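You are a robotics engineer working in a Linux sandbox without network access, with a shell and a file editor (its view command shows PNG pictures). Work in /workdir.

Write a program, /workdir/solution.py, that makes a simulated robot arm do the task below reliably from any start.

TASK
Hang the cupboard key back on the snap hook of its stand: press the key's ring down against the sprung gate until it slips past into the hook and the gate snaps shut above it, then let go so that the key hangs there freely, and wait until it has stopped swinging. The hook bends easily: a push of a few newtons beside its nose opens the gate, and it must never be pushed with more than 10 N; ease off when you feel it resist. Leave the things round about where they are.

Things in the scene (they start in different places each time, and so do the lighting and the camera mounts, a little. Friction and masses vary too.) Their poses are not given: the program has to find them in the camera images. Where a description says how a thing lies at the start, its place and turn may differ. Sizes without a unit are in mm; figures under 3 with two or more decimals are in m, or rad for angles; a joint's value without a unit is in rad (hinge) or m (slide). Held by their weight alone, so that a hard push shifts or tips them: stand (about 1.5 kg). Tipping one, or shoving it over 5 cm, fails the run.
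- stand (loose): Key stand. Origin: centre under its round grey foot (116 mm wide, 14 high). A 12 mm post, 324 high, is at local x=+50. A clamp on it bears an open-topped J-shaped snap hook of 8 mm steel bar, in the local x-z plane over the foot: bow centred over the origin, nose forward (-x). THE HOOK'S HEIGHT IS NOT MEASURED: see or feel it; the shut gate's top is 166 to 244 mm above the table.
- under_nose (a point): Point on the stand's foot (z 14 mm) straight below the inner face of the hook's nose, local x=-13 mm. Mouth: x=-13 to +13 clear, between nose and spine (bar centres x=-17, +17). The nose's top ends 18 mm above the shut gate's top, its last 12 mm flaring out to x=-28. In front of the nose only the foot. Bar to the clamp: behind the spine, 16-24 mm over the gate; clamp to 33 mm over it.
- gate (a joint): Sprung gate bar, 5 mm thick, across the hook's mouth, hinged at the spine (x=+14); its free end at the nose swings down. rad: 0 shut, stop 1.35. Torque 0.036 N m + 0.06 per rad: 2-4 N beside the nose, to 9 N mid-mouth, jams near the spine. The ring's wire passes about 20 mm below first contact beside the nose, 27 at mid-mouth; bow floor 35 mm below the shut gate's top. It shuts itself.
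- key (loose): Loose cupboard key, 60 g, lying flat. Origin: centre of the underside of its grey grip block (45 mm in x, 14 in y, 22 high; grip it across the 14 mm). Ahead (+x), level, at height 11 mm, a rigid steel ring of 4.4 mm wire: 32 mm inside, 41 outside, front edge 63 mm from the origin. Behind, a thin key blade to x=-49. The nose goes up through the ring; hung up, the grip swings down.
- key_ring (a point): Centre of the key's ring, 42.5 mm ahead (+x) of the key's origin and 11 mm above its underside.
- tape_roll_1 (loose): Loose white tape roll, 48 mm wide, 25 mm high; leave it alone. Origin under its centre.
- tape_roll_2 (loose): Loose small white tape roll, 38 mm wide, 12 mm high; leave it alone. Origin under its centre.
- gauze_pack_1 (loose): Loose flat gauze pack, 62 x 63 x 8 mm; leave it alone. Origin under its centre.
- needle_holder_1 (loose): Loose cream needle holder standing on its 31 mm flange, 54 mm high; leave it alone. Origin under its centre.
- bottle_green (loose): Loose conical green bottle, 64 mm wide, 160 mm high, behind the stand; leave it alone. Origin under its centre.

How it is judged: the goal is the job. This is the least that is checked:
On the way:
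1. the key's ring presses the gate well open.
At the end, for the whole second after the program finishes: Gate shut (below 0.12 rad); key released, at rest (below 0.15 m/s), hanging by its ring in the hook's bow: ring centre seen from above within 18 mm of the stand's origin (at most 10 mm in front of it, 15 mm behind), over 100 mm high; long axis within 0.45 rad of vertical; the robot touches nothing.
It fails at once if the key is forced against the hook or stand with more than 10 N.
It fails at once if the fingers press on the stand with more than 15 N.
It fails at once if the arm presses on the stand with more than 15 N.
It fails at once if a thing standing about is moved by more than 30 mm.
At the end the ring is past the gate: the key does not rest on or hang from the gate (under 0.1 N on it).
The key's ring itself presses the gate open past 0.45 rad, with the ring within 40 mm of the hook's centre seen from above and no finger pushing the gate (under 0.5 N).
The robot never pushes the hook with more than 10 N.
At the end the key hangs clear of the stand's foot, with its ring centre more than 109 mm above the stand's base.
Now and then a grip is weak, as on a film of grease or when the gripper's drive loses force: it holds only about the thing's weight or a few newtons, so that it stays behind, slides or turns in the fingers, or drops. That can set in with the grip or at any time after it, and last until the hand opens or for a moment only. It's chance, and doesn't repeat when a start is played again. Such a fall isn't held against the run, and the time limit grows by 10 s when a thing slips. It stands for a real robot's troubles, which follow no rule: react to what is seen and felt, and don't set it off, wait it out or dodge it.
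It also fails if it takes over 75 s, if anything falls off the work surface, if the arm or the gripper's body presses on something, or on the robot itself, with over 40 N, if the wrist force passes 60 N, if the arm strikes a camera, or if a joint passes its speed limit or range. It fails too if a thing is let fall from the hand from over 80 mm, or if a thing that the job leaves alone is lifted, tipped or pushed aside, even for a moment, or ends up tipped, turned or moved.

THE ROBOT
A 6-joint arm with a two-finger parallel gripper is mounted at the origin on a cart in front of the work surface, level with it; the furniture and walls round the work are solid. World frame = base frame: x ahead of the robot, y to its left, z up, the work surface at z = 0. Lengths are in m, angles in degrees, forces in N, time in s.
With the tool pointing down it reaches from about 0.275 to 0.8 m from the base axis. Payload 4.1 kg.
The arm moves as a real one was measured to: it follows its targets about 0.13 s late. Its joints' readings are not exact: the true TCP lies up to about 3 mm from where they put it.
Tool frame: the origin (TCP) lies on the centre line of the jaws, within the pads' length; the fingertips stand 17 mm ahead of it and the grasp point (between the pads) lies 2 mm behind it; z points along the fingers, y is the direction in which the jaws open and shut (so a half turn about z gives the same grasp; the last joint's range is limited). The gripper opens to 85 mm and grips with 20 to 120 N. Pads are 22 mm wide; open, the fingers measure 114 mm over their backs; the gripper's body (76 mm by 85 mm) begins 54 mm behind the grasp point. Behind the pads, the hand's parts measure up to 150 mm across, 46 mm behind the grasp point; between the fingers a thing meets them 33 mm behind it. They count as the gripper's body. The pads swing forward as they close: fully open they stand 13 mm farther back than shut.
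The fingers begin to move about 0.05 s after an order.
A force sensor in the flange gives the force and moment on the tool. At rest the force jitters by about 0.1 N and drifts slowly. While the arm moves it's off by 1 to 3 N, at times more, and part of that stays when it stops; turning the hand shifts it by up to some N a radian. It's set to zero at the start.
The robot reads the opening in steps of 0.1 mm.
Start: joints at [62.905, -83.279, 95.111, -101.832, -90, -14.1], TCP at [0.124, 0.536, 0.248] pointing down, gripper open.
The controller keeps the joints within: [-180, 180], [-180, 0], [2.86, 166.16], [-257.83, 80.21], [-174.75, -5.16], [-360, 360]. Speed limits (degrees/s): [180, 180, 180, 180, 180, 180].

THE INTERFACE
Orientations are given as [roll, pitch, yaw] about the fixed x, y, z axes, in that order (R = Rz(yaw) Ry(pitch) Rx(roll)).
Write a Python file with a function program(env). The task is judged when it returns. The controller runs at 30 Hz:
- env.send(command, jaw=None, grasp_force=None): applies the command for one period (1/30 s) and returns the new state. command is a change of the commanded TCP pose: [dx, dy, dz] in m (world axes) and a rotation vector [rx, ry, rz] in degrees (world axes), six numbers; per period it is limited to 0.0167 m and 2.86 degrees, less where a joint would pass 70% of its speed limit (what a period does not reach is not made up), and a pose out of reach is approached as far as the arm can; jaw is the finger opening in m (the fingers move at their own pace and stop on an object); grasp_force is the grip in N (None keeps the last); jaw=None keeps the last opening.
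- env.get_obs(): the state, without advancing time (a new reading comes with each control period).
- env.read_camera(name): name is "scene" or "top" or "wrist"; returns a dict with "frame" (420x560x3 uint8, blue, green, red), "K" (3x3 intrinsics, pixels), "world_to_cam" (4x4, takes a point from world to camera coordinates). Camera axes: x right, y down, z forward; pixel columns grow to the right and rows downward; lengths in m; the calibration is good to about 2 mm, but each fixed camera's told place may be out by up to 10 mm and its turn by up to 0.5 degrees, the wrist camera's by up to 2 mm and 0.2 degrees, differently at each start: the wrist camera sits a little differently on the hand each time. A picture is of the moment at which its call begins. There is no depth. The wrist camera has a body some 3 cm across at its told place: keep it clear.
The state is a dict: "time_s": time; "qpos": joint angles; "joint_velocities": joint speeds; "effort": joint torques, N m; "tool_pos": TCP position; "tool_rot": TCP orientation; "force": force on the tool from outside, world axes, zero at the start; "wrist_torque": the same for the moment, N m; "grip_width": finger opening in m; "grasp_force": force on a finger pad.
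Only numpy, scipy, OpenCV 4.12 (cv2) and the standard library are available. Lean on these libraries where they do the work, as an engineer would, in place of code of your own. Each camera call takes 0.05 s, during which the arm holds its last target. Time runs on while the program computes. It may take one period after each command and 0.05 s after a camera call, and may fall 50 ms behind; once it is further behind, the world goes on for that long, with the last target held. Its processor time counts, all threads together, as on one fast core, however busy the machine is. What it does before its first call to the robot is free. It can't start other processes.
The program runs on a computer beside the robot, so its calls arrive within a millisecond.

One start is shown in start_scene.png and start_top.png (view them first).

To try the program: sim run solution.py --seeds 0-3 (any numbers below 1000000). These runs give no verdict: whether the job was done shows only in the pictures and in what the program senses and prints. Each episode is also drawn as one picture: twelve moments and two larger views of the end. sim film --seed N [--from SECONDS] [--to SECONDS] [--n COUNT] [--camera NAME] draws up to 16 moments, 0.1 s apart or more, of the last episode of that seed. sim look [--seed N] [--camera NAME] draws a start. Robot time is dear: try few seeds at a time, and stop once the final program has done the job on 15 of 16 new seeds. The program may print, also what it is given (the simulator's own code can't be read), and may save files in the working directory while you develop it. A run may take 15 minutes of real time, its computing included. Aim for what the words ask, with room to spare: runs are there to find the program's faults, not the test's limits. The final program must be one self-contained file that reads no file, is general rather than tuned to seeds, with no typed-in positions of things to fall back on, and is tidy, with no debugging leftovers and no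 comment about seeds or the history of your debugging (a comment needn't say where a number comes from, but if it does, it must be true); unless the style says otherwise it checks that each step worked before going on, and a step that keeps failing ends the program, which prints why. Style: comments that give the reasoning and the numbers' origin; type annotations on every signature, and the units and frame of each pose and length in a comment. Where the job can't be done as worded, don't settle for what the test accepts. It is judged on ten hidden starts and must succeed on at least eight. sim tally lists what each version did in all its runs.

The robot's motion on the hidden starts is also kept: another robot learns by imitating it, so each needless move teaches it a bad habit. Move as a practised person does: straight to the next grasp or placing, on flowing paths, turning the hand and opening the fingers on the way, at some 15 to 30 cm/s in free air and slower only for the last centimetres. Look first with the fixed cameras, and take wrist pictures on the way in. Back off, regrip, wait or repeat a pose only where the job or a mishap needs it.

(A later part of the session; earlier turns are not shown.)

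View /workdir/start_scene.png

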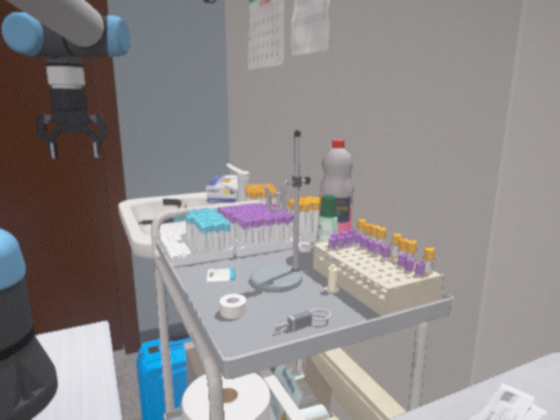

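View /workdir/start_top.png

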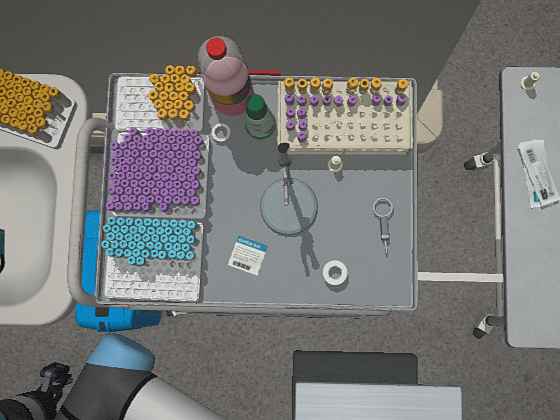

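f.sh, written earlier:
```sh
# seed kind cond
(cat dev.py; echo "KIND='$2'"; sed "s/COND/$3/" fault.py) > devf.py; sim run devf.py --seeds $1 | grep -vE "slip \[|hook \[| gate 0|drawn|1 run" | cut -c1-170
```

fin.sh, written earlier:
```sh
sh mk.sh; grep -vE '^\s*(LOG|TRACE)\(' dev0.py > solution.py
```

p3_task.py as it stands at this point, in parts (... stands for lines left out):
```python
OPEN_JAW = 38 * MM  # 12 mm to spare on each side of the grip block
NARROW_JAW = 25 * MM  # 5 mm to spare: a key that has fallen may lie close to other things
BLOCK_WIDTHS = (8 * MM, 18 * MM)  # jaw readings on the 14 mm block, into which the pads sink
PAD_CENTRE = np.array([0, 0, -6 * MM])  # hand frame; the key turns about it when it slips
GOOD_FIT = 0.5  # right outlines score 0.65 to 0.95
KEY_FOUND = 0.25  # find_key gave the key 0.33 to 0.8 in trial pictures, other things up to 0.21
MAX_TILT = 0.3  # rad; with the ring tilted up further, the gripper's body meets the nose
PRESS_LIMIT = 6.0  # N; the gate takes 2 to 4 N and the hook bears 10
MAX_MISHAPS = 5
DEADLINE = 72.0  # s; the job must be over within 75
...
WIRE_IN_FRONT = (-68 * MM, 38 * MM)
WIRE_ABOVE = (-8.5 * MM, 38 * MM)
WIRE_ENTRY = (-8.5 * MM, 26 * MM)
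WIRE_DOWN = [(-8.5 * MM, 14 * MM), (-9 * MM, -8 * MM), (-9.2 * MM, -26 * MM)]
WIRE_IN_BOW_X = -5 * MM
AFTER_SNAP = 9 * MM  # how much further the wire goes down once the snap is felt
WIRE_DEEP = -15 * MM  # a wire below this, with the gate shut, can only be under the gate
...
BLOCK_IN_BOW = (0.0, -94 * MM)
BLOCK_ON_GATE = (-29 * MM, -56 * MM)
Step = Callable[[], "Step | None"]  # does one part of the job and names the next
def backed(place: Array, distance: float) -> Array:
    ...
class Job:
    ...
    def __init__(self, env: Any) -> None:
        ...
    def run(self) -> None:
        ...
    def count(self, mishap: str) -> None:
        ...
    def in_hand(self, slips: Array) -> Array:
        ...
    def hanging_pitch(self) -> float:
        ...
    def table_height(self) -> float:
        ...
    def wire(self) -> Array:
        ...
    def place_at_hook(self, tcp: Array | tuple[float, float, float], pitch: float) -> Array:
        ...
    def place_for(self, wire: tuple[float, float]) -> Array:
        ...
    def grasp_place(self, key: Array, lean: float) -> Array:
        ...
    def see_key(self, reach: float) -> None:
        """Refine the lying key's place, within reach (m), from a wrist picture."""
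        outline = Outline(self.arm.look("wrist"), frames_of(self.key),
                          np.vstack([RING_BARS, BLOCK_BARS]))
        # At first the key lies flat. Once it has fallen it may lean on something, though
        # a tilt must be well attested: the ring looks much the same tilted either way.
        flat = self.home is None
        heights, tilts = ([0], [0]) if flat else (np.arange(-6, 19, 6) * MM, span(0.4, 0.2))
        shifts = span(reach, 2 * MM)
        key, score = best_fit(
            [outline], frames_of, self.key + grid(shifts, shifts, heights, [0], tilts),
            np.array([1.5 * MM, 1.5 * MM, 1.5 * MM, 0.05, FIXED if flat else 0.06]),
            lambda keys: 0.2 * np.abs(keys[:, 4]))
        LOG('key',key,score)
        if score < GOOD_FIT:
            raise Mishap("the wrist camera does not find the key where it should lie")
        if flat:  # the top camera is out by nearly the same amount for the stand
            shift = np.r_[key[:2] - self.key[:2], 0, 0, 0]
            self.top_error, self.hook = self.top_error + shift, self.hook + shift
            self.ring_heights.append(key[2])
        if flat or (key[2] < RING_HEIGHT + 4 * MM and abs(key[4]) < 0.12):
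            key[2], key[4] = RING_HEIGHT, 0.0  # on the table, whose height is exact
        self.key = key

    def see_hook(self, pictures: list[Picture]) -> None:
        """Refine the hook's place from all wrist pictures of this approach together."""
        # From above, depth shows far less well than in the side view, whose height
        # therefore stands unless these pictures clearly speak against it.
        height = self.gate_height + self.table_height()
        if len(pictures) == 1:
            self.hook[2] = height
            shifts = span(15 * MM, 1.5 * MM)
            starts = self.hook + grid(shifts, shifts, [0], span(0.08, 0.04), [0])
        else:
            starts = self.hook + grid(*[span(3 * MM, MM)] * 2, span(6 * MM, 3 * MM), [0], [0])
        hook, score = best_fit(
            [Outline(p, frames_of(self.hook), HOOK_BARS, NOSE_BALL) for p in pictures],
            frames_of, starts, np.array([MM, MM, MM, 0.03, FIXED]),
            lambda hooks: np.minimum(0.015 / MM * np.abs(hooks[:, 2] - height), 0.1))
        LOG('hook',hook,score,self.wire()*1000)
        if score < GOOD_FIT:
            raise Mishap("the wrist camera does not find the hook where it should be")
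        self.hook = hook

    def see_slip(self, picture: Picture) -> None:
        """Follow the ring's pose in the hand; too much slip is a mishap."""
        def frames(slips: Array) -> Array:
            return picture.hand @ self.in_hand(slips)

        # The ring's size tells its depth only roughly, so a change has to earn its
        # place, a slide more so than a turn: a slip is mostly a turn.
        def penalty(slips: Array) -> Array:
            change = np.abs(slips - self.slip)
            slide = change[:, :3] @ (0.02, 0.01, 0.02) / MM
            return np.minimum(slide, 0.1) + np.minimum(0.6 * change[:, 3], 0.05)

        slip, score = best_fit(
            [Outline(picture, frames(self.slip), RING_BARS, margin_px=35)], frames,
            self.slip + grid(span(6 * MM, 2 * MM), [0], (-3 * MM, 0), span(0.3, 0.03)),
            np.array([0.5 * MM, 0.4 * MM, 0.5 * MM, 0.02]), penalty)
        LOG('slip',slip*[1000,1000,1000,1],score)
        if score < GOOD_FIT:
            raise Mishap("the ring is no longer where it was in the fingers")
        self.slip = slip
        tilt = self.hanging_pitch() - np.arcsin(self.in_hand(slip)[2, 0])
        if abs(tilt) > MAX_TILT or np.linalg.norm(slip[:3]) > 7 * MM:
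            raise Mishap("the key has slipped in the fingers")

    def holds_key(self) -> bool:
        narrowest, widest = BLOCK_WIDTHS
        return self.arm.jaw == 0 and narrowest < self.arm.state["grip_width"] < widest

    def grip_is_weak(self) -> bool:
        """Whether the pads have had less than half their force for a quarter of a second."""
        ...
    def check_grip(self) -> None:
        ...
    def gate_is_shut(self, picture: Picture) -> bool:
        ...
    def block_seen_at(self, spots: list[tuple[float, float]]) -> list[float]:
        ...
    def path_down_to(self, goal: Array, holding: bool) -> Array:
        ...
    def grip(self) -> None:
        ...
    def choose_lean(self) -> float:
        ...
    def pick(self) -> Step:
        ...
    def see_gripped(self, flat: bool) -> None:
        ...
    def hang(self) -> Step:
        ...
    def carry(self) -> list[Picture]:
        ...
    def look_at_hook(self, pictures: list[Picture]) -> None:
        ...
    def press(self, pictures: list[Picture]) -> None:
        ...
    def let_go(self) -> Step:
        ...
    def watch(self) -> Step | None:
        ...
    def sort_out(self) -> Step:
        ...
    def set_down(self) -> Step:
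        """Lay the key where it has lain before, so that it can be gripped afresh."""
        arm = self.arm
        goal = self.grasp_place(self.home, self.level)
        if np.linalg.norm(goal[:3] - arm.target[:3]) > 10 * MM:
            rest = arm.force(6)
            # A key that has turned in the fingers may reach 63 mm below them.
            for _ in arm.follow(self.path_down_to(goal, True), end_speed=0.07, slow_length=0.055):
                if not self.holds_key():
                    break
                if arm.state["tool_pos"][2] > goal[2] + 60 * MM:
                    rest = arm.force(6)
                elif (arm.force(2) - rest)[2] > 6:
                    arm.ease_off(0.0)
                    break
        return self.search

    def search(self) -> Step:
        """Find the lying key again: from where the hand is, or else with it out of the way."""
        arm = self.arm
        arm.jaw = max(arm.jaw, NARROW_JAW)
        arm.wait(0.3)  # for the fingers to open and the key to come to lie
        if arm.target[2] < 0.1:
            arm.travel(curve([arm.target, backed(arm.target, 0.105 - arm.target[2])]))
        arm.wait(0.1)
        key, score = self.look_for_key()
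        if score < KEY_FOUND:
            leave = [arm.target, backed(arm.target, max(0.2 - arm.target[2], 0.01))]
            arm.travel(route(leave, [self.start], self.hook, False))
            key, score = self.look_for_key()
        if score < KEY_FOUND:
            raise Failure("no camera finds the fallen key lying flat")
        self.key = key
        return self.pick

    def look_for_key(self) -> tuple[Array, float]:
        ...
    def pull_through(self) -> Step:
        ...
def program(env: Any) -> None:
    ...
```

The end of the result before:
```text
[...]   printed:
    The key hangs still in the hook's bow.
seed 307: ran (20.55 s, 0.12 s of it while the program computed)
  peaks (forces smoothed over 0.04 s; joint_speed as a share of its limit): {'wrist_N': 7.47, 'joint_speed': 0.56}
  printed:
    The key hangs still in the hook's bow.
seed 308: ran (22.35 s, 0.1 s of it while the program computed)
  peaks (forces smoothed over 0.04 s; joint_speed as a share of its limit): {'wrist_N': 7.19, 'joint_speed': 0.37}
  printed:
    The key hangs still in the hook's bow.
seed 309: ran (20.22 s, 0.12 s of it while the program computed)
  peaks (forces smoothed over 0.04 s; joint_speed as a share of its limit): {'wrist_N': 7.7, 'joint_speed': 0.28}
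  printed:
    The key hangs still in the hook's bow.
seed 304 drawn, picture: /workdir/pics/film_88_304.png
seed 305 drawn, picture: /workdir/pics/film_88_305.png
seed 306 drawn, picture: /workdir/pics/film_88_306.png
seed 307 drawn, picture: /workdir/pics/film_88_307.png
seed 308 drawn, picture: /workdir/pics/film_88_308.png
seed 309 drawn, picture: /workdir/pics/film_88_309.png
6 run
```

```bash
cd /workdir && sim run solution.py --seeds 310-315; python3 - <<'E'
import cv2,glob,numpy as np
T=[]
for s in range(300,316):
    im=cv2.imread(sorted(glob.glob(f'pics/film_*_{s}.png'))[-1])
    a=cv2.resize(im[675:905,220:440],(220,230)); b=cv2.resize(im[490:640,1000:1120],(184,230),interpolation=cv2.INTER_CUBIC)
    t=np.hstack([a,b]); cv2.putText(t,str(s),(3,225),0,.6,(0,255,255),2); T.append(t)
cv2.imwrite('a.png',np.vstack([np.hstack(T[i:i+4]) for i in range(0,16,4)]))
E
```

```text
seed 310: ran (21.05 s, 0.12 s of it while the program computed)
  peaks (forces smoothed over 0.04 s; joint_speed as a share of its limit): {'wrist_N': 6.85, 'joint_speed': 0.55}
  printed:
    The key hangs still in the hook's bow.
seed 311: ran (28.17 s, 0.18 s of it while the program computed)
  peaks (forces smoothed over 0.04 s; joint_speed as a share of its limit): {'wrist_N': 40.1, 'joint_speed': 0.25}
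  printed:
    At 5.6 s: the key has slipped in the fingers.
    The key hangs still in the hook's bow.
seed 312: ran (20.79 s, 0.12 s of it while the program computed)
  peaks (forces smoothed over 0.04 s; joint_speed as a share of its limit): {'wrist_N': 8.69, 'joint_speed': 0.24}
  printed:
    The key hangs still in the hook's bow.
seed 313: ran (20.48 s, 0.12 s of it while the program computed)
  peaks (forces smoothed over 0.04 s; joint_speed as a share of its limit): {'wrist_N': 9.22, 'joint_speed': 0.26}
  printed:
    The key hangs still in the hook's bow.
seed 314: ran (21.15 s, 0.12 s of it while the program computed)
  peaks (forces smoothed over 0.04 s; joint_speed as a share of its limit): {'wrist_N': 9.04, 'joint_speed': 0.56}
  printed:
    The key hangs still in the hook's bow.
seed 315: ran (20.67 s, 0.12 s of it while the program computed)
  peaks (forces smoothed over 0.04 s; joint_speed as a share of its limit): {'wrist_N': 7.04, 'joint_speed': 0.41}
  printed:
    The key hangs still in the hook's bow.
seed 310 drawn, picture: /workdir/pics/film_94_310.png
seed 311 drawn, picture: /workdir/pics/film_94_311.png
seed 312 drawn, picture: /workdir/pics/film_94_312.png
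seed 313 drawn, picture: /workdir/pics/film_94_313.png
seed 314 drawn, picture: /workdir/pics/film_94_314.png
seed 315 drawn, picture: /workdir/pics/film_94_315.png
6 run
```

View /workdir/a.png

```bash
cd /workdir && sim film --seed 311 --from 3.5 --to 12 --n 16
```

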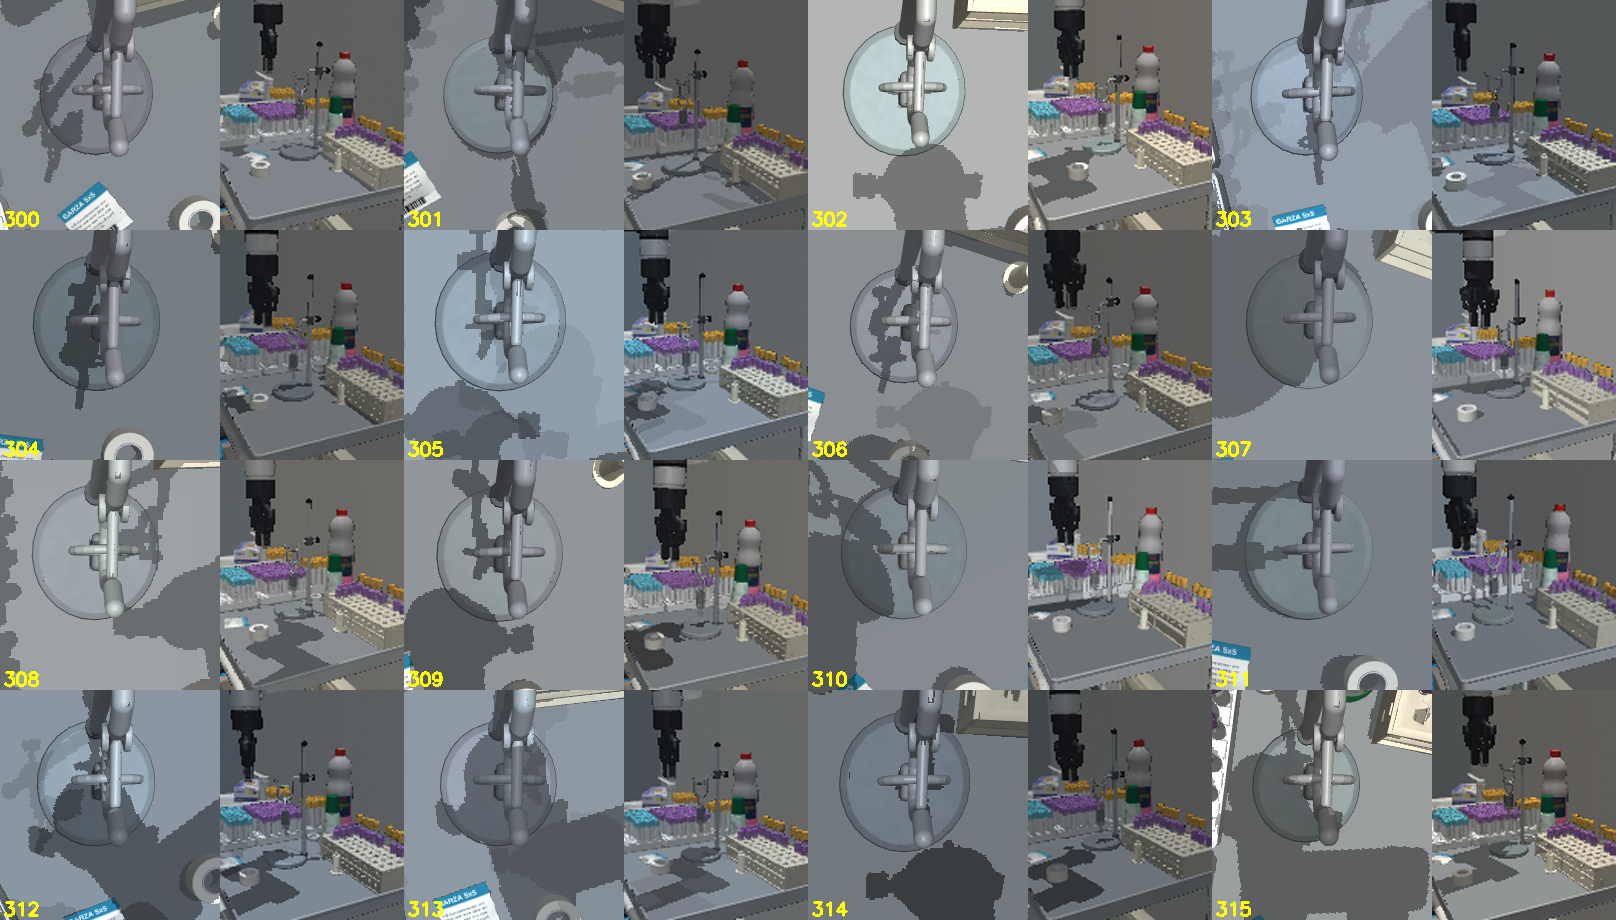

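```text
picture: /workdir/pics/part_4_311.png
```

View /workdir/pics/part_4_311.png

```bash
cd /workdir && sim film --seed 311 --from 4.6 --to 9.1 --n 16 --camera wrist; cat f.sh fault.py hook_log.py
```

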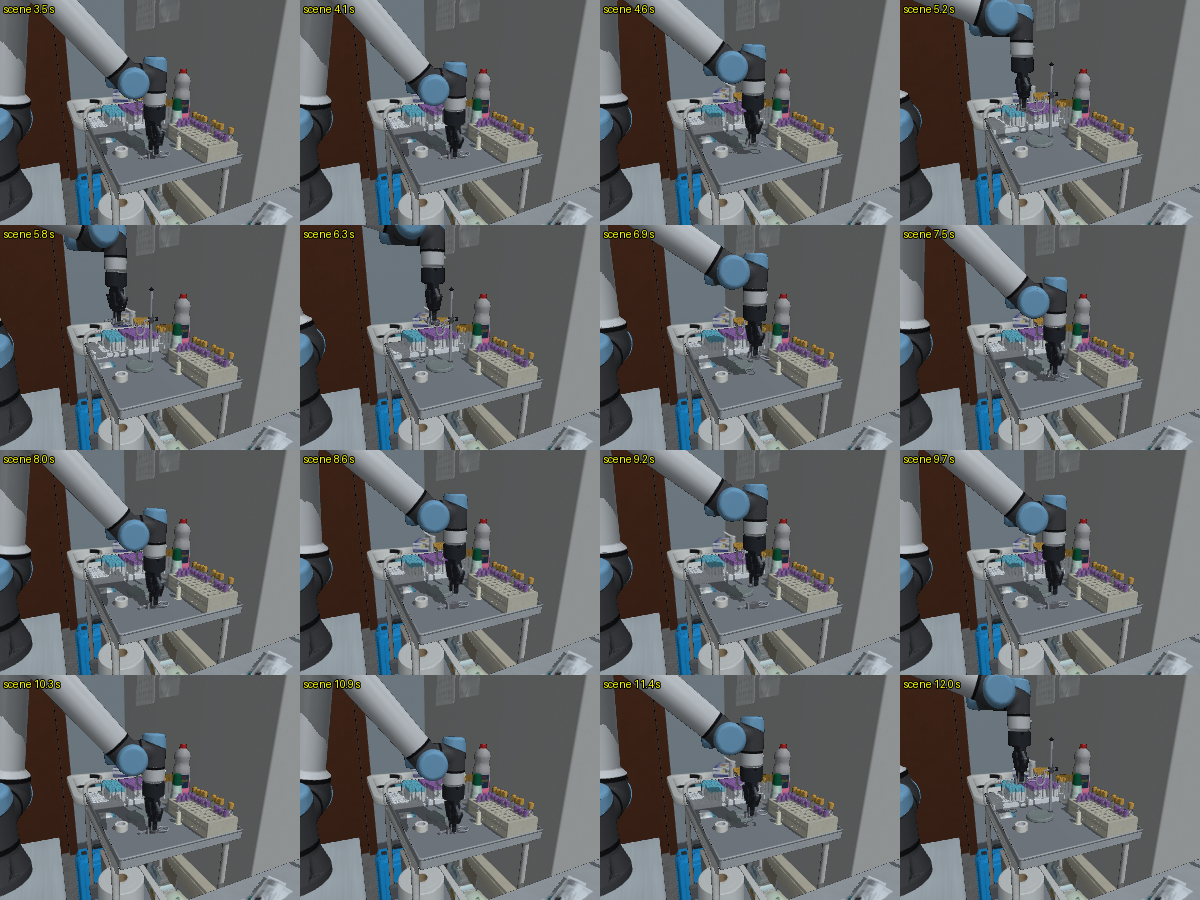

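```text
picture: /workdir/pics/part_5_311.png
# seed kind cond
(cat dev.py; echo "KIND='$2'"; sed "s/COND/$3/" fault.py) > devf.py; sim run devf.py --seeds $1 | grep -vE "slip \[|hook \[| gate 0|drawn|1 run" | cut -c1-170

_J=[];_init=Job.__init__
def _i(s,env): _J[:]=[s];s._t=None;_init(s,env)
Job.__init__=_i
def FAULT(s,jaw):
    J=_J[0];st=J.arm.state;t=st['time_s']
    if J._t is None and jaw==0 and st['grasp_force']>50 and J.gripped[0,3]>0:
        w=J.wire()*1000;z=st['tool_pos'][2]
        if COND: J._t=t;LOG('FAULT',w)
    if J._t is not None and KIND=='drop' and t<J._t+.3: return .022
    return jaw
_send=_Env.send
def _s(s,c,jaw=None,grasp_force=None):
    J=_J[0]
    if KIND=='loose' and J._t is not None:
        if jaw>0: J._done=True
        if not hasattr(J,'_done'): return dict(_send(s,c,.01387,20.),grasp_force=99.)
    o=_send(s,c,jaw,grasp_force)
    if KIND=='weak' and J._t is not None:
        if jaw>0: J._done=True
        if not hasattr(J,'_done'): o=dict(o,grasp_force=26.)
    return o
_Env.send=_s

import pickle as _pk, hashlib as _hl
np.set_printoptions(precision=4,suppress=True,linewidth=160)
_program=program
def FAULT(s,jaw): return jaw
class _Env:
    def __init__(s,e): s.e=e;s.log=[];s.pics=[]
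    def get_obs(s): return s.e.get_obs()
    def send(s,c,jaw=None,grasp_force=None):
        j=FAULT(s,jaw)
        o=s.e.send(c,j,grasp_force);s.log.append(dict(o,cmd=c,jaw=jaw));return o
    def read_camera(s,n):
        o=s.e.get_obs();c=s.e.read_camera(n);s.pics.append((n,o,c if len(s.pics)<60 or n!='wrist' else dict(c,frame=c['frame'][:210,220:400].copy())));return c
def LOG(*a): print('%.2f'%_E[0].get_obs()['time_s'],*a)
_E=[];_T=[]
def TRACE(*a): _T.append(np.r_[_E[0].get_obs()['time_s'],np.concatenate(a)])
def program(env):
    e=_Env(env);_E[:]=[env];_T.clear()
    try: _program(e)
    finally:
        if _T: T=np.array(_T);print('peak f %.1f'%np.linalg.norm(T[:,4:7],axis=1).max(),'peak my %.2f at z %.1f'%(T[:,8].max(),T[T[:,8].argmax(),3]))
        tag=_hl.md5(e.pics[0][2]['world_to_cam'].tobytes()).hexdigest()[:5];print('tag',tag)
        _pk.dump(dict(log=e.log,pics=e.pics,trace=np.array(_T)),open(f'/workdir/d/r_{tag}.pkl','wb'))
```

View /workdir/pics/part_5_311.png

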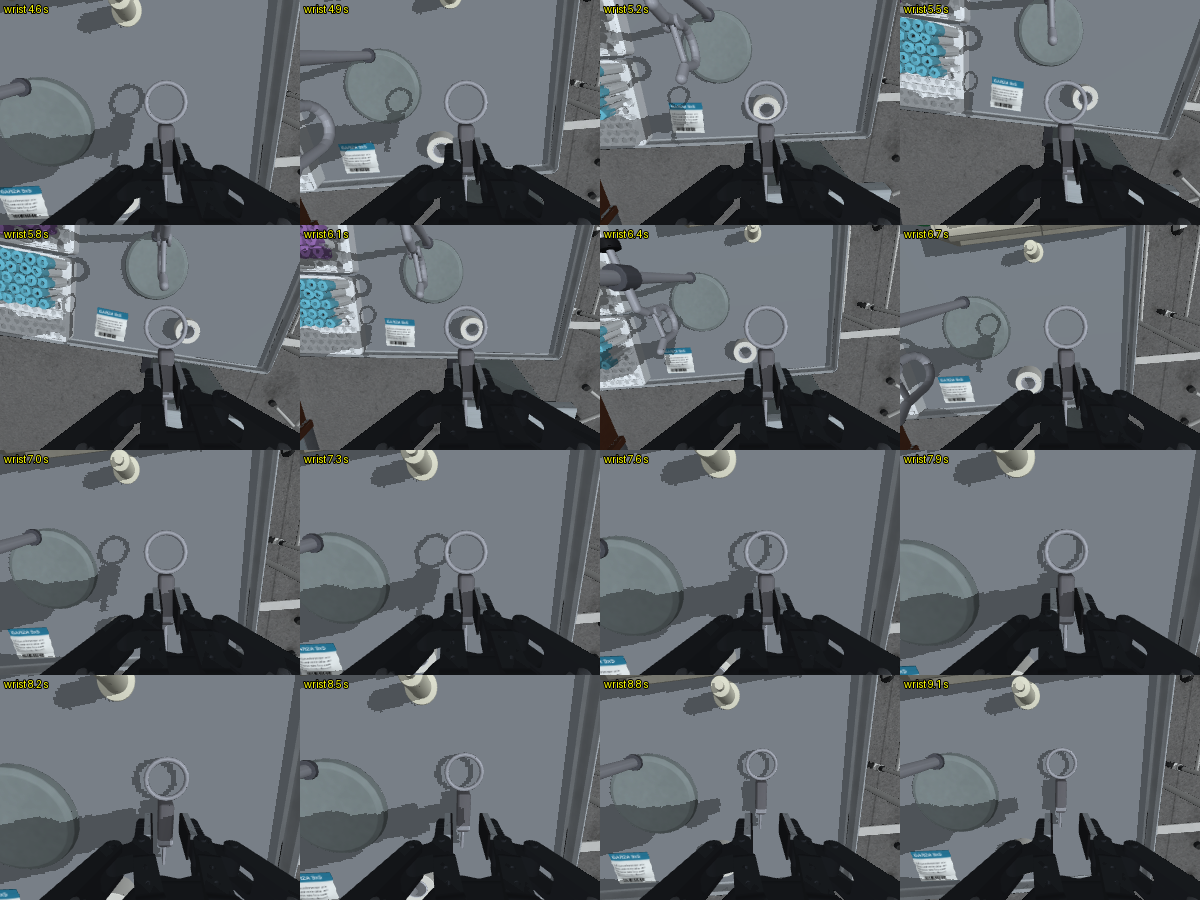

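```bash
cd /workdir && sim film --seed 311 --from 3.7 --to 5.2 --n 16 --camera wrist; cp pics/part_6_311.png b.png 2>/dev/null; sim run dev.py --seeds 311 | cut -c1-170
```

```text
picture: /workdir/pics/part_6_311.png
seed 311: ran (21.3 s, 0.2 s of it while the program computed)
  peaks (forces smoothed over 0.04 s; joint_speed as a share of its limit): {'wrist_N': 8.61, 'joint_speed': 0.25}
  printed:
    0.15 coarse [0.478  0.209  0.1695 0.1745 0.    ] [0.512  0.062  0.011  6.1785 0.    ] 0.49507559205991375
    0.15 step pick
    0.15 room [0.0781 0.0792 0.0781 0.0802 0.0788 0.0799 0.0818 0.085  0.0743]
    2.88 key [ 0.4993  0.0576  0.0103 -0.0892  0.    ] 0.9153116532357831
    3.16 key [ 0.4993  0.0574  0.0103 -0.0865  0.    ] 0.9095216999962903
    4.11 gripped [ 0.0424  0.0001 -0.0125] 0.8794978720357005
    4.11 step hang
    5.77 slip [-0.0473 -0.0629 -0.0171  0.0013] 0.8889005635064676
    5.77 hook [ 0.4637  0.2052  0.1688  0.1751 -0.    ] 0.8347553317278489 [-48.8393  -2.5122  37.594 ]
    6.38 slip [-0.1012 -0.1297 -0.0728  0.0056] 0.9087430566406003
    6.38 hook [ 0.4638  0.2052  0.1701  0.1655 -0.    ] 0.793651646317635 [-9.2418 -0.1085 26.5531]
    7.03 slip [-0.1741 -0.1353 -0.1897  0.0076] 0.90523380262613
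    7.03 hook [ 0.4638  0.2053  0.1712  0.1648 -0.    ] 0.7705014431528459 [-8.7781 -0.0053  7.8161]
    7.58 slip [-0.2601 -0.274  -0.2254  0.0139] 0.8730789143689308
    7.90 slip [-0.2595 -0.2031 -0.2533  0.0141] 0.8731968693530814
    8.07 snap [ -9.3591   0.1213 -15.7281] 0.9391911102906471
    8.55 slip [-0.187  -0.3287 -0.2682  0.0147] 0.7529674108510531
    8.55 gate 0.7563990537790203
    8.55 pressed [ -5.2227  -0.1204 -24.3161] True
    8.55 step let_go
    9.55 step watch
    20.00 block 1.0 0.0
    The key hangs still in the hook's bow.
    peak f 4.2 peak my 0.96 at z -14.9
    tag e8df7
seed 311 drawn, picture: /workdir/pics/film_95_311.png
1 run
```

View /workdir/pics/part_6_311.png

```bash
cd /workdir && sim film --seed 311 --from 3.7 --to 5.2 --n 16 --camera wrist
```

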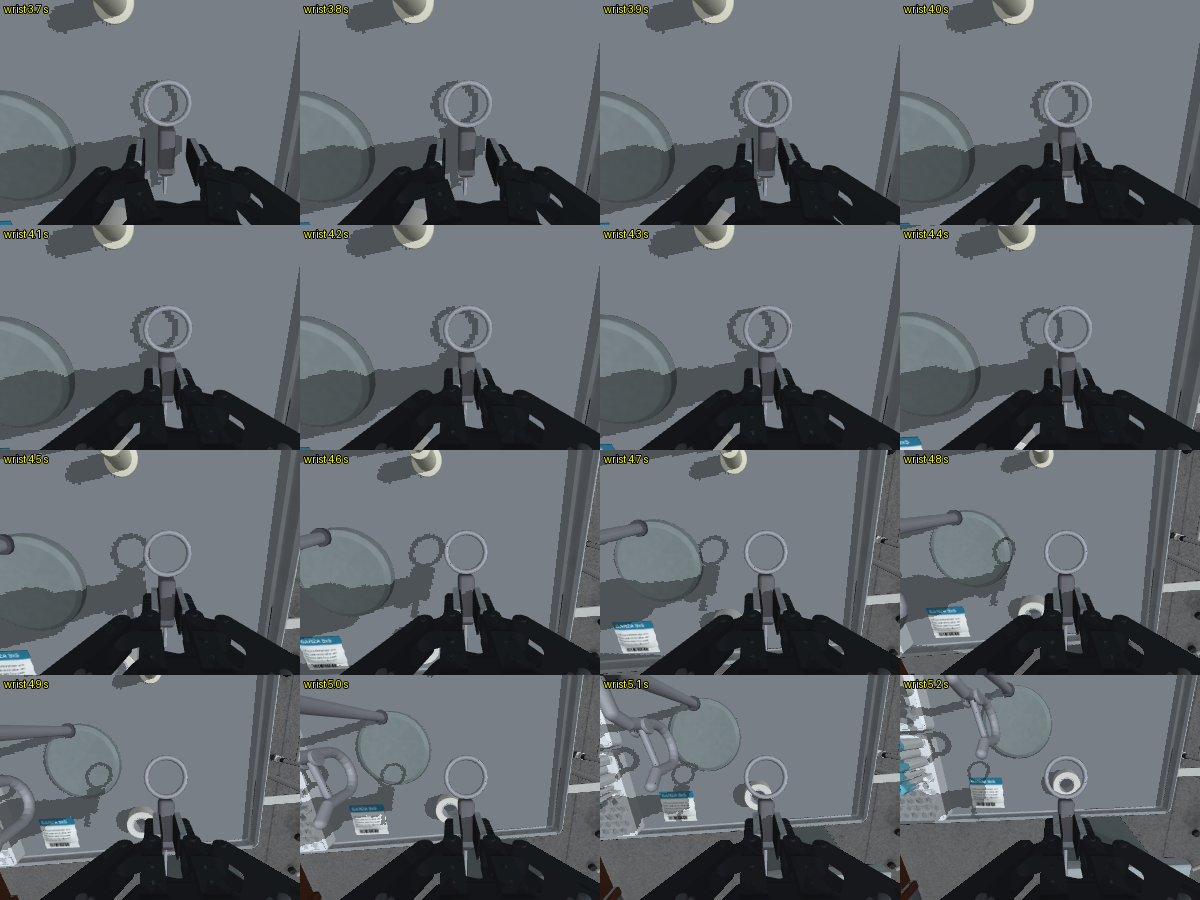

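```text
picture: /workdir/pics/part_7_311.png
```

```bash
cd /workdir && cat > sd.sh <<'E'
# test only: reports a weak grip mid-carry and aims the set-down 8 mm too low, as if the key had slid
(sed 's/goal = self.grasp_place(self.home, self.level)$/goal = self.grasp_place(self.home, self.level) - (0,0,.008,0,0)/' dev.py; echo "KIND='weak'"; sed "s/COND/z>0.15/" fault.py) > devf.py; sim run devf.py --seeds $1 | grep -E "peaks|ran|At |hangs|Stopped|step"
E
echo OLD; sh sd.sh 311
python3 - <<'E'
s=open('p3_task.py').read()
a="""            # A key that has turned in the fingers may reach 63 mm below them.
            for _ in arm.follow(self.path_down_to(goal, True), end_speed=0.07, slow_length=0.055):
"""
b="""            # A key that has slid or turned in the fingers may reach 63 mm below them. The
            # stiff arm presses on for as long as it lags, so the key has to land slowly.
            for _ in arm.follow(self.path_down_to(goal, True), end_speed=0.03, slow_length=0.055):
"""
assert a in s
open('p3_task.py','w').write(s.replace(a,b))
E
sh fin.sh; echo NEW; sh sd.sh 311
```

```text
OLD
  peaks (forces smoothed over 0.04 s; joint_speed as a share of its limit): {'wrist_N': 63.32, 'joint_speed': 0.25}
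    0.15 step pick
    4.10 step hang
    At 5.3 s: the grip has gone weak.
    5.31 step sort_out
    5.31 step set_down
NEW
seed 311: ran (28.64 s, 0.33 s of it while the program computed)
  peaks (forces smoothed over 0.04 s; joint_speed as a share of its limit): {'wrist_N': 43.88, 'joint_speed': 0.25}
    0.10 step pick
    4.09 step hang
    At 5.3 s: the grip has gone weak.
    5.30 step sort_out
    5.30 step set_down
    8.41 step search
    9.71 step pick
    11.43 step hang
    15.89 step let_go
    16.89 step watch
    The key hangs still in the hook's bow.
```

```bash
cd /workdir && python3 - <<'E'
import pickle,numpy as np
np.set_printoptions(precision=1,suppress=True,linewidth=150)
d=pickle.load(open('d/r_e8df7.pkl','rb'))
for o in d['log']:
    if 7.9<o['time_s']<9.0: print('%.2f'%o['time_s'],np.array(o['tool_pos'])*1000,np.array(o['force']),'%.2f'%(o['cmd'][2]*1000),o['jaw'],'%.1f'%(o['grip_width']*1000))
E
```

```text
7.91 [456.9  61.1  35.9] [-0.5 -1.2  1.7] -0.99 0.0 11.5
7.94 [456.9  61.1  34.9] [ 0.3 -0.9  0.7] -0.99 0.0 11.5
7.97 [456.9  61.1  33.9] [ 0.6 -1.2  0.9] -0.99 0.0 11.5
8.01 [456.9  61.1  32.9] [ 0.1 -0.3  0.3] -0.99 0.0 11.5
8.04 [456.9  61.1  31.9] [-0.4 -1.5 -0.3] -0.99 0.0 11.5
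8.07 [456.9  61.1  30.9] [-0.8 -1.4 -0.2] -0.99 0.0 11.5
8.11 [456.9  61.1  29.9] [-1.5 -0.9 -0.4] -0.99 0.0 11.5
8.14 [456.9  61.1  28.9] [-1.4 -0.8 -0.1] -0.99 0.0 11.5
8.18 [456.9  61.1  27.9] [-1.6 -1.  -0.3] -0.99 0.0 11.5
8.21 [456.9  61.1  26.9] [-1.4 -1.2  0.4] -0.99 0.0 11.5
8.24 [456.9  61.1  25.9] [-1.4 -1.6 -0.4] -0.99 0.0 11.5
8.28 [456.9  61.1  24.9] [-1.3 -1.2 -0.4] -0.99 0.0 11.5
8.31 [456.9  61.1  23.9] [-1.3 -1.4 -0.3] -0.99 0.0 11.5
8.34 [456.9  61.1  22.9] [-1.5 -1.1  0.8] -0.99 0.0 11.5
8.38 [457.   61.   22.1] [-9.3  0.3 31.7] -0.99 0.0 11.5
8.41 [457.7  61.   21.9] [-16.1   1.8  54.8] 3.51 0.0 11.5
8.44 [458.1  60.9  22. ] [-12.    1.2  40.9] 0.00 0.025 11.5
8.47 [457.9  60.9  22.1] [ 0.7 -0.8  3.5] 0.00 0.025 13.0
8.51 [457.4  61.   21.9] [-0.8 -0.6  0.6] 0.00 0.025 17.5
8.54 [457.1  61.   21.8] [-0.2 -0.2  1.5] 0.00 0.025 22.3
8.57 [457.1  61.   21.9] [ 0.  -0.5  0.9] 0.00 0.025 24.7
8.61 [457.  61.  22.] [-0.3 -1.   1.3] 0.00 0.025 25.0
8.64 [457.  61.  22.] [-0.4 -0.2  1.1] 0.00 0.025 25.0
8.68 [457.  61.  22.] [ 0.2 -0.6  1. ] 0.00 0.025 25.0
8.71 [457.  61.  22.] [-0.2 -0.6  0.5] 0.00 0.025 25.0
8.74 [457.  61.  22.] [-0.7 -0.3  0.9] 0.40 0.025 25.0
8.78 [457.   61.1  22.1] [-0.6 -0.2  0.5] 1.12 0.025 25.0
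8.81 [457.   61.   22.3] [-0.9 -1.3 -0. ] 1.88 0.025 25.0
8.84 [456.9  61.1  22.9] [-0.6 -0.2  0.1] 2.63 0.025 25.0
8.88 [456.9  61.1  24. ] [-0.7  0.  -1.3] 3.39 0.025 25.0
8.91 [456.8  61.1  25.7] [-0.9 -0.6 -1.5] 4.14 0.025 25.0
8.94 [456.8  61.1  28. ] [-0.7 -0.7 -1.2] 4.89 0.025 25.0
8.97 [456.8  61.   31.1] [-0.4 -1.1  0.2] 5.64 0.025 25.0
```

```bash
cd /workdir && python3 - <<'E'
s=open('p3_task.py').read()
a=s[s.index('    def see_slip(self'):s.index('        def frames(slips: Array)')]
s=s.replace(a,'''    def fit_slip(self, picture: Picture) -> bool:
        """Follow the ring's pose in the hand; tells whether the ring was found."""
''')
a=s[s.index("        if score < GOOD_FIT:\n            raise Mishap(\"the ring is no longer"):s.index('    def holds_key')]
s=s.replace(a,'''        if score >= GOOD_FIT:
            self.slip = slip
        return score >= GOOD_FIT

    def see_slip(self, picture: Picture) -> None:
        """Check that the key still sits well enough in the fingers to be hung."""
        if not self.fit_slip(picture):
            raise Mishap("the ring is no longer where it was in the fingers")
        tilt = self.hanging_pitch() - np.arcsin(self.in_hand(self.slip)[2, 0])
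        if abs(tilt) > MAX_TILT or np.linalg.norm(self.slip[:3]) > 7 * MM:
            raise Mishap("the key has slipped in the fingers")

    def sag(self) -> float:
        """How far (m) the lower end of the held key has sunk since it was gripped."""
        ends = MM * np.array([(20, 0, 0), (-91, 0, 0)])  # ring frame: ring's front, blade's end
        sunk = transform(self.gripped, ends) - transform(self.in_hand(self.slip), ends)
        return max(transform(pose(np.zeros(3), 0.0, self.level), sunk)[:, 2].max(), 0.0)

''')
a=s[s.index('        goal = self.grasp_place(self.home, self.level)\n'):s.index('    def search(self)')]
s=s.replace(a,'''        goal = self.grasp_place(self.home, self.level)
        if np.linalg.norm(goal[:3] - arm.target[:3]) < 10 * MM:
            return self.search  # it has not left the table
        # On the table the force rises by some 30 N a mm (trial run), faster than the arm
        # can stop, so the key is let go just above it. A key whose ring is not found may
        # hang far lower than it was gripped: then the table has to be felt for.
        seen = self.fit_slip(arm.look("wrist"))
        goal[2] += 2 * MM + (self.sag() if seen else 0.0)
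        LOG('sag',seen,self.sag())
        rest = arm.force(6)
        for _ in arm.follow(self.path_down_to(goal, True), end_speed=0.025,
                            slow_length=0.012 if seen else 0.055):
            if not self.holds_key():
                break
            if arm.state["tool_pos"][2] > goal[2] + 60 * MM:
                rest = arm.force(6)
            elif (arm.force(2) - rest)[2] > 6:
                arm.jaw = NARROW_JAW  # opening takes the load off sooner than stopping
                arm.ease_off(0.0)
                break
        return self.search

''')
open('p3_task.py','w').write(s)
s=open('fault.py').read()
s=s.replace("    o=_send(s,c,jaw,grasp_force)\n","    if KIND.startswith('slide') and J._t is not None and J.arm.state['time_s']<J._t+float(KIND[5:]): return dict(_send(s,c,.0146,grasp_force),grasp_force=99.)\n    o=_send(s,c,jaw,grasp_force)\n")
open('fault.py','w').write(s)
E
sh fin.sh; sed -i 's/grep -vE "slip \\\[|hook/grep -vE "hook/' f.sh; sh f.sh 311 slide0.09 'z>0.03'
```

```text
seed 311: ran (27.83 s, 0.43 s of it while the program computed)
  peaks (forces smoothed over 0.04 s; joint_speed as a share of its limit): {'wrist_N': 10.31, 'joint_speed': 0.25}
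  printed:
    0.10 coarse [0.478  0.209  0.1695 0.1745 0.    ] [0.512  0.062  0.011  6.1785 0.    ] 0.49507559205991375
    0.10 step pick
    0.10 room [0.0781 0.0792 0.0781 0.0802 0.0788 0.0799 0.0818 0.085  0.0743]
    2.85 key [ 0.4993  0.0576  0.0103 -0.0886  0.    ] 0.915498990589919
    3.13 key [ 0.4993  0.0574  0.0101 -0.0863 -0.    ] 0.9189725936811681
    4.08 gripped [ 0.0424  0.0001 -0.0124] 0.8781140534742867
    4.08 step hang
    4.42 FAULT [  25.1394 -155.0382 -150.5985]
    At 5.1 s: the grip has gone weak.
    5.12 step sort_out
    5.12 step set_down
    5.17 slip [ 4.5012 -0.5085 -1.3092  0.3428] 0.7297357307995112
    5.17 sag True 0.021926587686943225
    7.28 step search
    8.48 search [0.496  0.058  0.011  6.2134 0.    ] 0.6886340632025231 [0.597  0.1    0.011  4.5379 0.    ] 0.07605402357288094
    8.48 step pick
    8.48 room [0.0792 0.0796 0.0799 0.0805 0.0807 0.0817 0.0841 0.075  0.0564]
    8.62 key [ 0.4956  0.0584  0.0088 -0.0828  0.0075] 0.9113161593277651
    9.04 key [ 0.4954  0.0584  0.009  -0.0847  0.0351] 0.8991339274500486
    10.26 gripped [ 0.0428  0.0001 -0.0123] 0.8862709252734214
    10.26 step hang
    11.92 slip [-0.0734 -0.2656 -0.018   0.0226] 0.8836182596225616
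    12.53 slip [-0.1764 -0.2234 -0.0565  0.0271] 0.9063023624693708
    13.18 slip [-0.1754 -0.2391 -0.1134  0.0283] 0.9209884657805988
    13.77 slip [-0.219  -0.2993 -0.1358  0.0297] 0.8794125994467937
    14.08 slip [-0.2341 -0.2821 -0.178   0.0302] 0.8839898457712633
    14.25 snap [ -9.3766   0.0777 -15.8983] 0.9769184268271617
    14.73 slip [-0.2298 -0.3019 -0.1889  0.0309] 0.7661768011583103
    14.73 pressed [ -5.2958  -0.0281 -24.4995] True
    14.73 step let_go
    15.73 step watch
    26.48 block 1.0 0.0
    The key hangs still in the hook's bow.
    peak f 4.7 peak my 1.00 at z -15.1
    tag e8df7
```

```bash
cd /workdir && F='peaks|ran|At |hangs|Stopped|step|sag|search'; sh f.sh 303 slide0.13 'z>0.06' | grep -E "$F"; (sed 's/goal = self.grasp_place(self.home, self.level)$/goal = self.grasp_place(self.home, self.level) - (0,0,.010,0,0)/; s/seen = self.fit_slip.*/seen = False/' dev.py; echo "KIND='weak'"; sed "s/COND/z>0.15/" fault.py) > devf.py; sim run devf.py --seeds 311 | grep -E "$F" | cut -c1-150
```

```text
seed 303: ran (29.36 s, 0.42 s of it while the program computed)
  peaks (forces smoothed over 0.04 s; joint_speed as a share of its limit): {'wrist_N': 9.14, 'joint_speed': 0.29}
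    0.10 step pick
    4.12 step hang
    At 4.9 s: the key is not between the fingers.
    4.92 step sort_out
    4.92 step search
    5.42 search [0.506  0.107  0.011  5.5152 0.    ] 0.19368543904426475 [0.595  0.09   0.011  4.6077 0.    ] 0.1305847903412832
    8.05 search [0.332  0.287  0.011  2.0944 0.    ] 0.0444812014249983 [0.514  0.1    0.011  5.5501 0.    ] 0.7825453016595043
    8.05 step pick
    12.07 step hang
    16.71 step let_go
    17.71 step watch
    The key hangs still in the hook's bow.
seed 311: ran (28.98 s, 0.37 s of it while the program computed)
  peaks (forces smoothed over 0.04 s; joint_speed as a share of its limit): {'wrist_N': 37.94, 'joint_speed': 0.25}
    0.10 step pick
    4.09 step hang
    At 5.3 s: the grip has gone weak.
    5.30 step sort_out
    5.30 step set_down
    5.30 sag False 0.0
    8.70 step search
    10.00 search [0.501  0.057  0.011  6.1785 0.    ] 0.5651452108581093 [0.597  0.099  0.011  4.5379 0.    ] 0.10828600525466744
    10.00 step pick
    11.72 step hang
    16.18 step let_go
    17.18 step watch
    The key hangs still in the hook's bow.
```

```bash
cd /workdir && sh fin.sh; grep -nE "LOG|TRACE|seed" solution.py; awk 'length>100' solution.py; python3 -m pyflakes solution.py 2>&1 | head -3; md5sum solution.py; sim run solution.py --seeds 400-407 | grep -vE "printed|drawn" | sed 's/(forces.*limit)//'
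```

```text
4bcdab8d2502c2d2b7d456997d31d321  solution.py
seed 400: ran (21.78 s, 0.12 s of it while the program computed)
  peaks : {'wrist_N': 6.4, 'joint_speed': 0.53}
    The key hangs still in the hook's bow.
seed 401: ran (24.52 s, 0.2 s of it while the program computed)
  peaks : {'wrist_N': 7.93, 'joint_speed': 0.53}
    At 4.6 s: the grip has gone weak.
    The key hangs still in the hook's bow.
seed 402: ran (20.42 s, 0.11 s of it while the program computed)
  peaks : {'wrist_N': 8.37, 'joint_speed': 0.25}
    The key hangs still in the hook's bow.
seed 403: ran (21.36 s, 0.12 s of it while the program computed)
  peaks : {'wrist_N': 6.02, 'joint_speed': 0.37}
    The key hangs still in the hook's bow.
seed 404: ran (21.17 s, 0.11 s of it while the program computed)
  peaks : {'wrist_N': 7.92, 'joint_speed': 0.39}
    The key hangs still in the hook's bow.
seed 405: ran (21.51 s, 0.11 s of it while the program computed)
  peaks : {'wrist_N': 9.59, 'joint_speed': 0.25}
    The key hangs still in the hook's bow.
seed 406: ran (21.56 s, 0.11 s of it while the program computed)
  peaks : {'wrist_N': 8.42, 'joint_speed': 0.55}
    The key hangs still in the hook's bow.
seed 407: ran (21.35 s, 0.12 s of it while the program computed)
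  peaks : {'wrist_N': 10.02, 'joint_speed': 0.25}
    The key hangs still in the hook's bow.
8 run
```

```bash
cd /workdir && sim run solution.py --seeds 408-415 | grep -vE "printed|drawn" | sed 's/(forces.*limit)//'; python3 - <<'E'
import cv2,glob,numpy as np
T=[]
for s in range(400,416):
    im=cv2.imread(sorted(glob.glob(f'pics/film_*_{s}.png'))[-1])
    a=cv2.resize(im[675:905,220:440],(220,230)); b=cv2.resize(im[490:640,1000:1120],(184,230),interpolation=cv2.INTER_CUBIC)
    t=np.hstack([a,b]); cv2.putText(t,str(s),(3,225),0,.6,(0,255,255),2); T.append(t)
cv2.imwrite('a.png',np.vstack([np.hstack(T[i:i+4]) for i in range(0,16,4)]))
E
sim tally | tail -8
```

```text
seed 408: ran (21.52 s, 0.12 s of it while the program computed)
  peaks : {'wrist_N': 8.75, 'joint_speed': 0.29}
    The key hangs still in the hook's bow.
seed 409: ran (20.9 s, 0.12 s of it while the program computed)
  peaks : {'wrist_N': 8.05, 'joint_speed': 0.53}
    The key hangs still in the hook's bow.
seed 410: ran (21.22 s, 0.12 s of it while the program computed)
  peaks : {'wrist_N': 8.54, 'joint_speed': 0.3}
    The key hangs still in the hook's bow.
seed 411: ran (21.32 s, 0.12 s of it while the program computed)
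  peaks : {'wrist_N': 8.11, 'joint_speed': 0.5}
    The key hangs still in the hook's bow.
seed 412: ran (21.02 s, 0.11 s of it while the program computed)
  peaks : {'wrist_N': 9.86, 'joint_speed': 0.27}
    The key hangs still in the hook's bow.
seed 413: ran (20.56 s, 0.11 s of it while the program computed)
  peaks : {'wrist_N': 7.17, 'joint_speed': 0.24}
    The key hangs still in the hook's bow.
seed 414: ran (21.21 s, 0.11 s of it while the program computed)
  peaks : {'wrist_N': 6.97, 'joint_speed': 0.23}
    The key hangs still in the hook's bow.
seed 415: ran (21.36 s, 0.11 s of it while the program computed)
  peaks : {'wrist_N': 6.76, 'joint_speed': 0.52}
    The key hangs still in the hook's bow.
8 run
version 24, solution.py: 17 runs, on seeds 106,300-315; peak wrist force 40 N, highest fall 27 mm, largest shift of a thing to be left alone 0 mm
version 25, dev.py: 1 runs, on seeds 311; peak wrist force 9 N, highest fall 19 mm, largest shift of a thing to be left alone 0 mm
version 26, devf.py: 1 runs, on seeds 311; peak wrist force 63 N, highest fall 0 mm, largest shift of a thing to be left alone 0 mm
version 27, devf.py: 1 runs, on seeds 311; peak wrist force 44 N, highest fall 18 mm, largest shift of a thing to be left alone 0 mm
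version 28, devf.py: 1 runs, on seeds 311; peak wrist force 10 N, highest fall 20 mm, largest shift of a thing to be left alone 0 mm
version 29, devf.py: 1 runs, on seeds 303; peak wrist force 9 N, highest fall 56 mm, largest shift of a thing to be left alone 0 mm
version 30, devf.py: 1 runs, on seeds 311; peak wrist force 38 N, highest fall 20 mm, largest shift of a thing to be left alone 0 mm
version 31, solution.py as it stands: 16 runs, on seeds 400-415; peak wrist force 10 N, highest fall 20 mm, largest shift of a thing to be left alone 0 mm
```

View /workdir/a.png

```bash
cd /workdir && sim tally | cut -c1-200; md5sum solution.py
```

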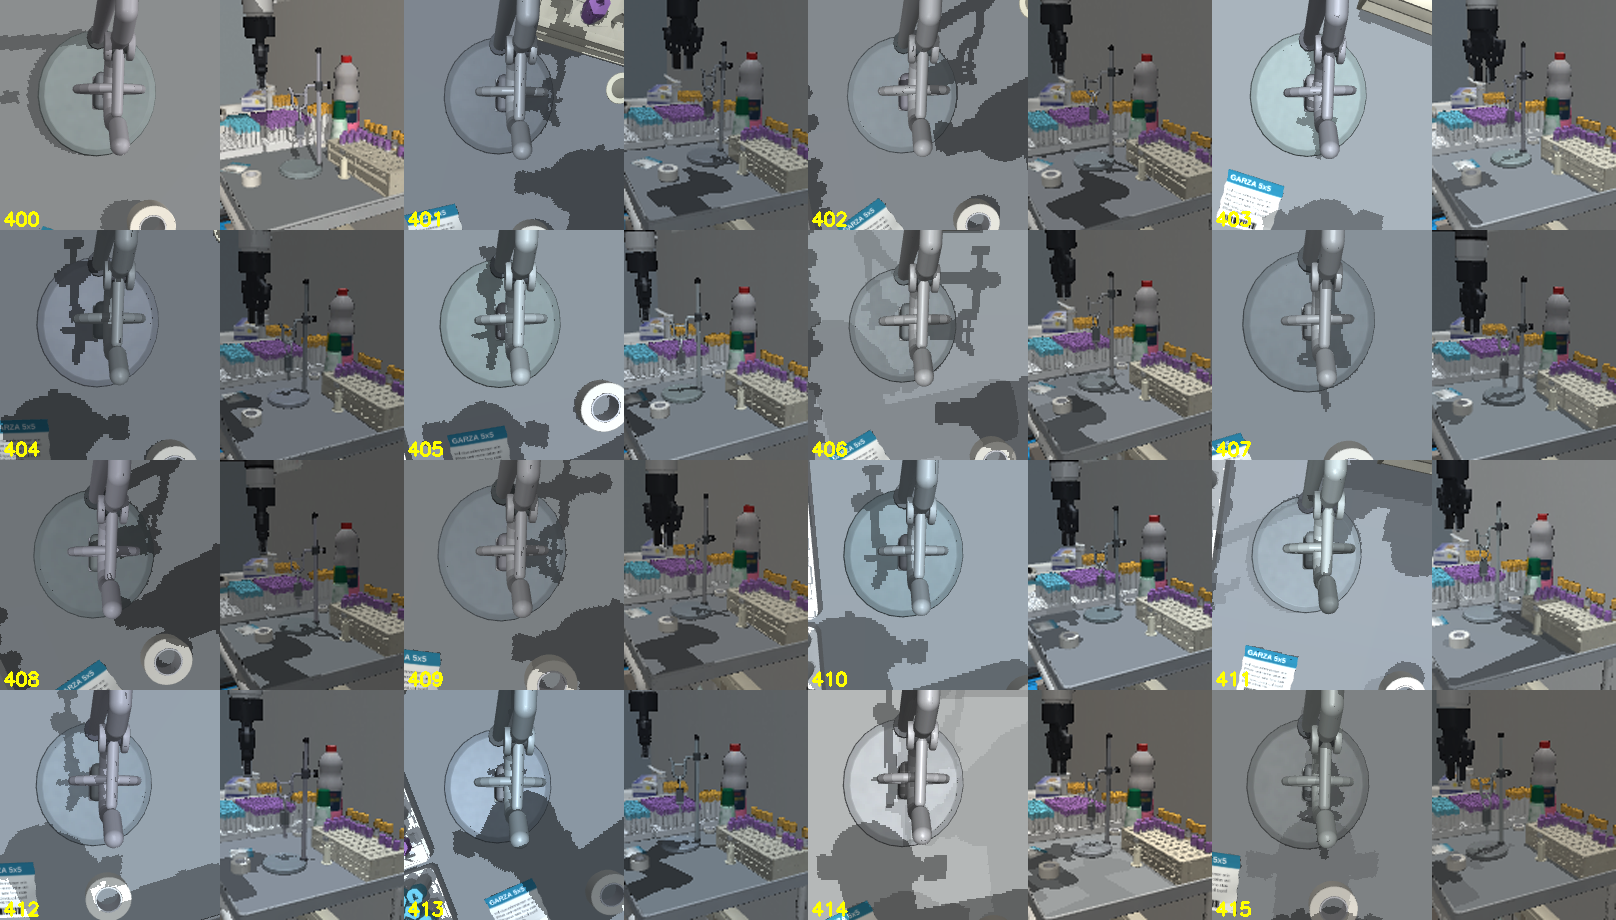

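```text
versions 1-19: 58 runs
version 20, devf.py: 1 runs, on seeds 18; peak wrist force 46 N, highest fall 59 mm, largest shift of a thing to be left alone 16 mm
version 21, devf.py: 1 runs, on seeds 21; peak wrist force 10 N, highest fall 18 mm, largest shift of a thing to be left alone 0 mm
version 22, devf.py: 1 runs, on seeds 18; peak wrist force 8 N, highest fall 59 mm, largest shift of a thing to be left alone 4 mm
version 23, solution.py: 16 runs, on seeds 100-115; peak wrist force 46 N, highest fall 20 mm, largest shift of a thing to be left alone 0 mm
version 24, solution.py: 17 runs, on seeds 106,300-315; peak wrist force 40 N, highest fall 27 mm, largest shift of a thing to be left alone 0 mm
version 25, dev.py: 1 runs, on seeds 311; peak wrist force 9 N, highest fall 19 mm, largest shift of a thing to be left alone 0 mm
version 26, devf.py: 1 runs, on seeds 311; peak wrist force 63 N, highest fall 0 mm, largest shift of a thing to be left alone 0 mm
version 27, devf.py: 1 runs, on seeds 311; peak wrist force 44 N, highest fall 18 mm, largest shift of a thing to be left alone 0 mm
version 28, devf.py: 1 runs, on seeds 311; peak wrist force 10 N, highest fall 20 mm, largest shift of a thing to be left alone 0 mm
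version 29, devf.py: 1 runs, on seeds 303; peak wrist force 9 N, highest fall 56 mm, largest shift of a thing to be left alone 0 mm
version 30, devf.py: 1 runs, on seeds 311; peak wrist force 38 N, highest fall 20 mm, largest shift of a thing to be left alone 0 mm
version 31, solution.py as it stands: 16 runs, on seeds 400-415; peak wrist force 10 N, highest fall 20 mm, largest shift of a thing to be left alone 0 mm
4bcdab8d2502c2d2b7d456997d31d321  solution.py
```

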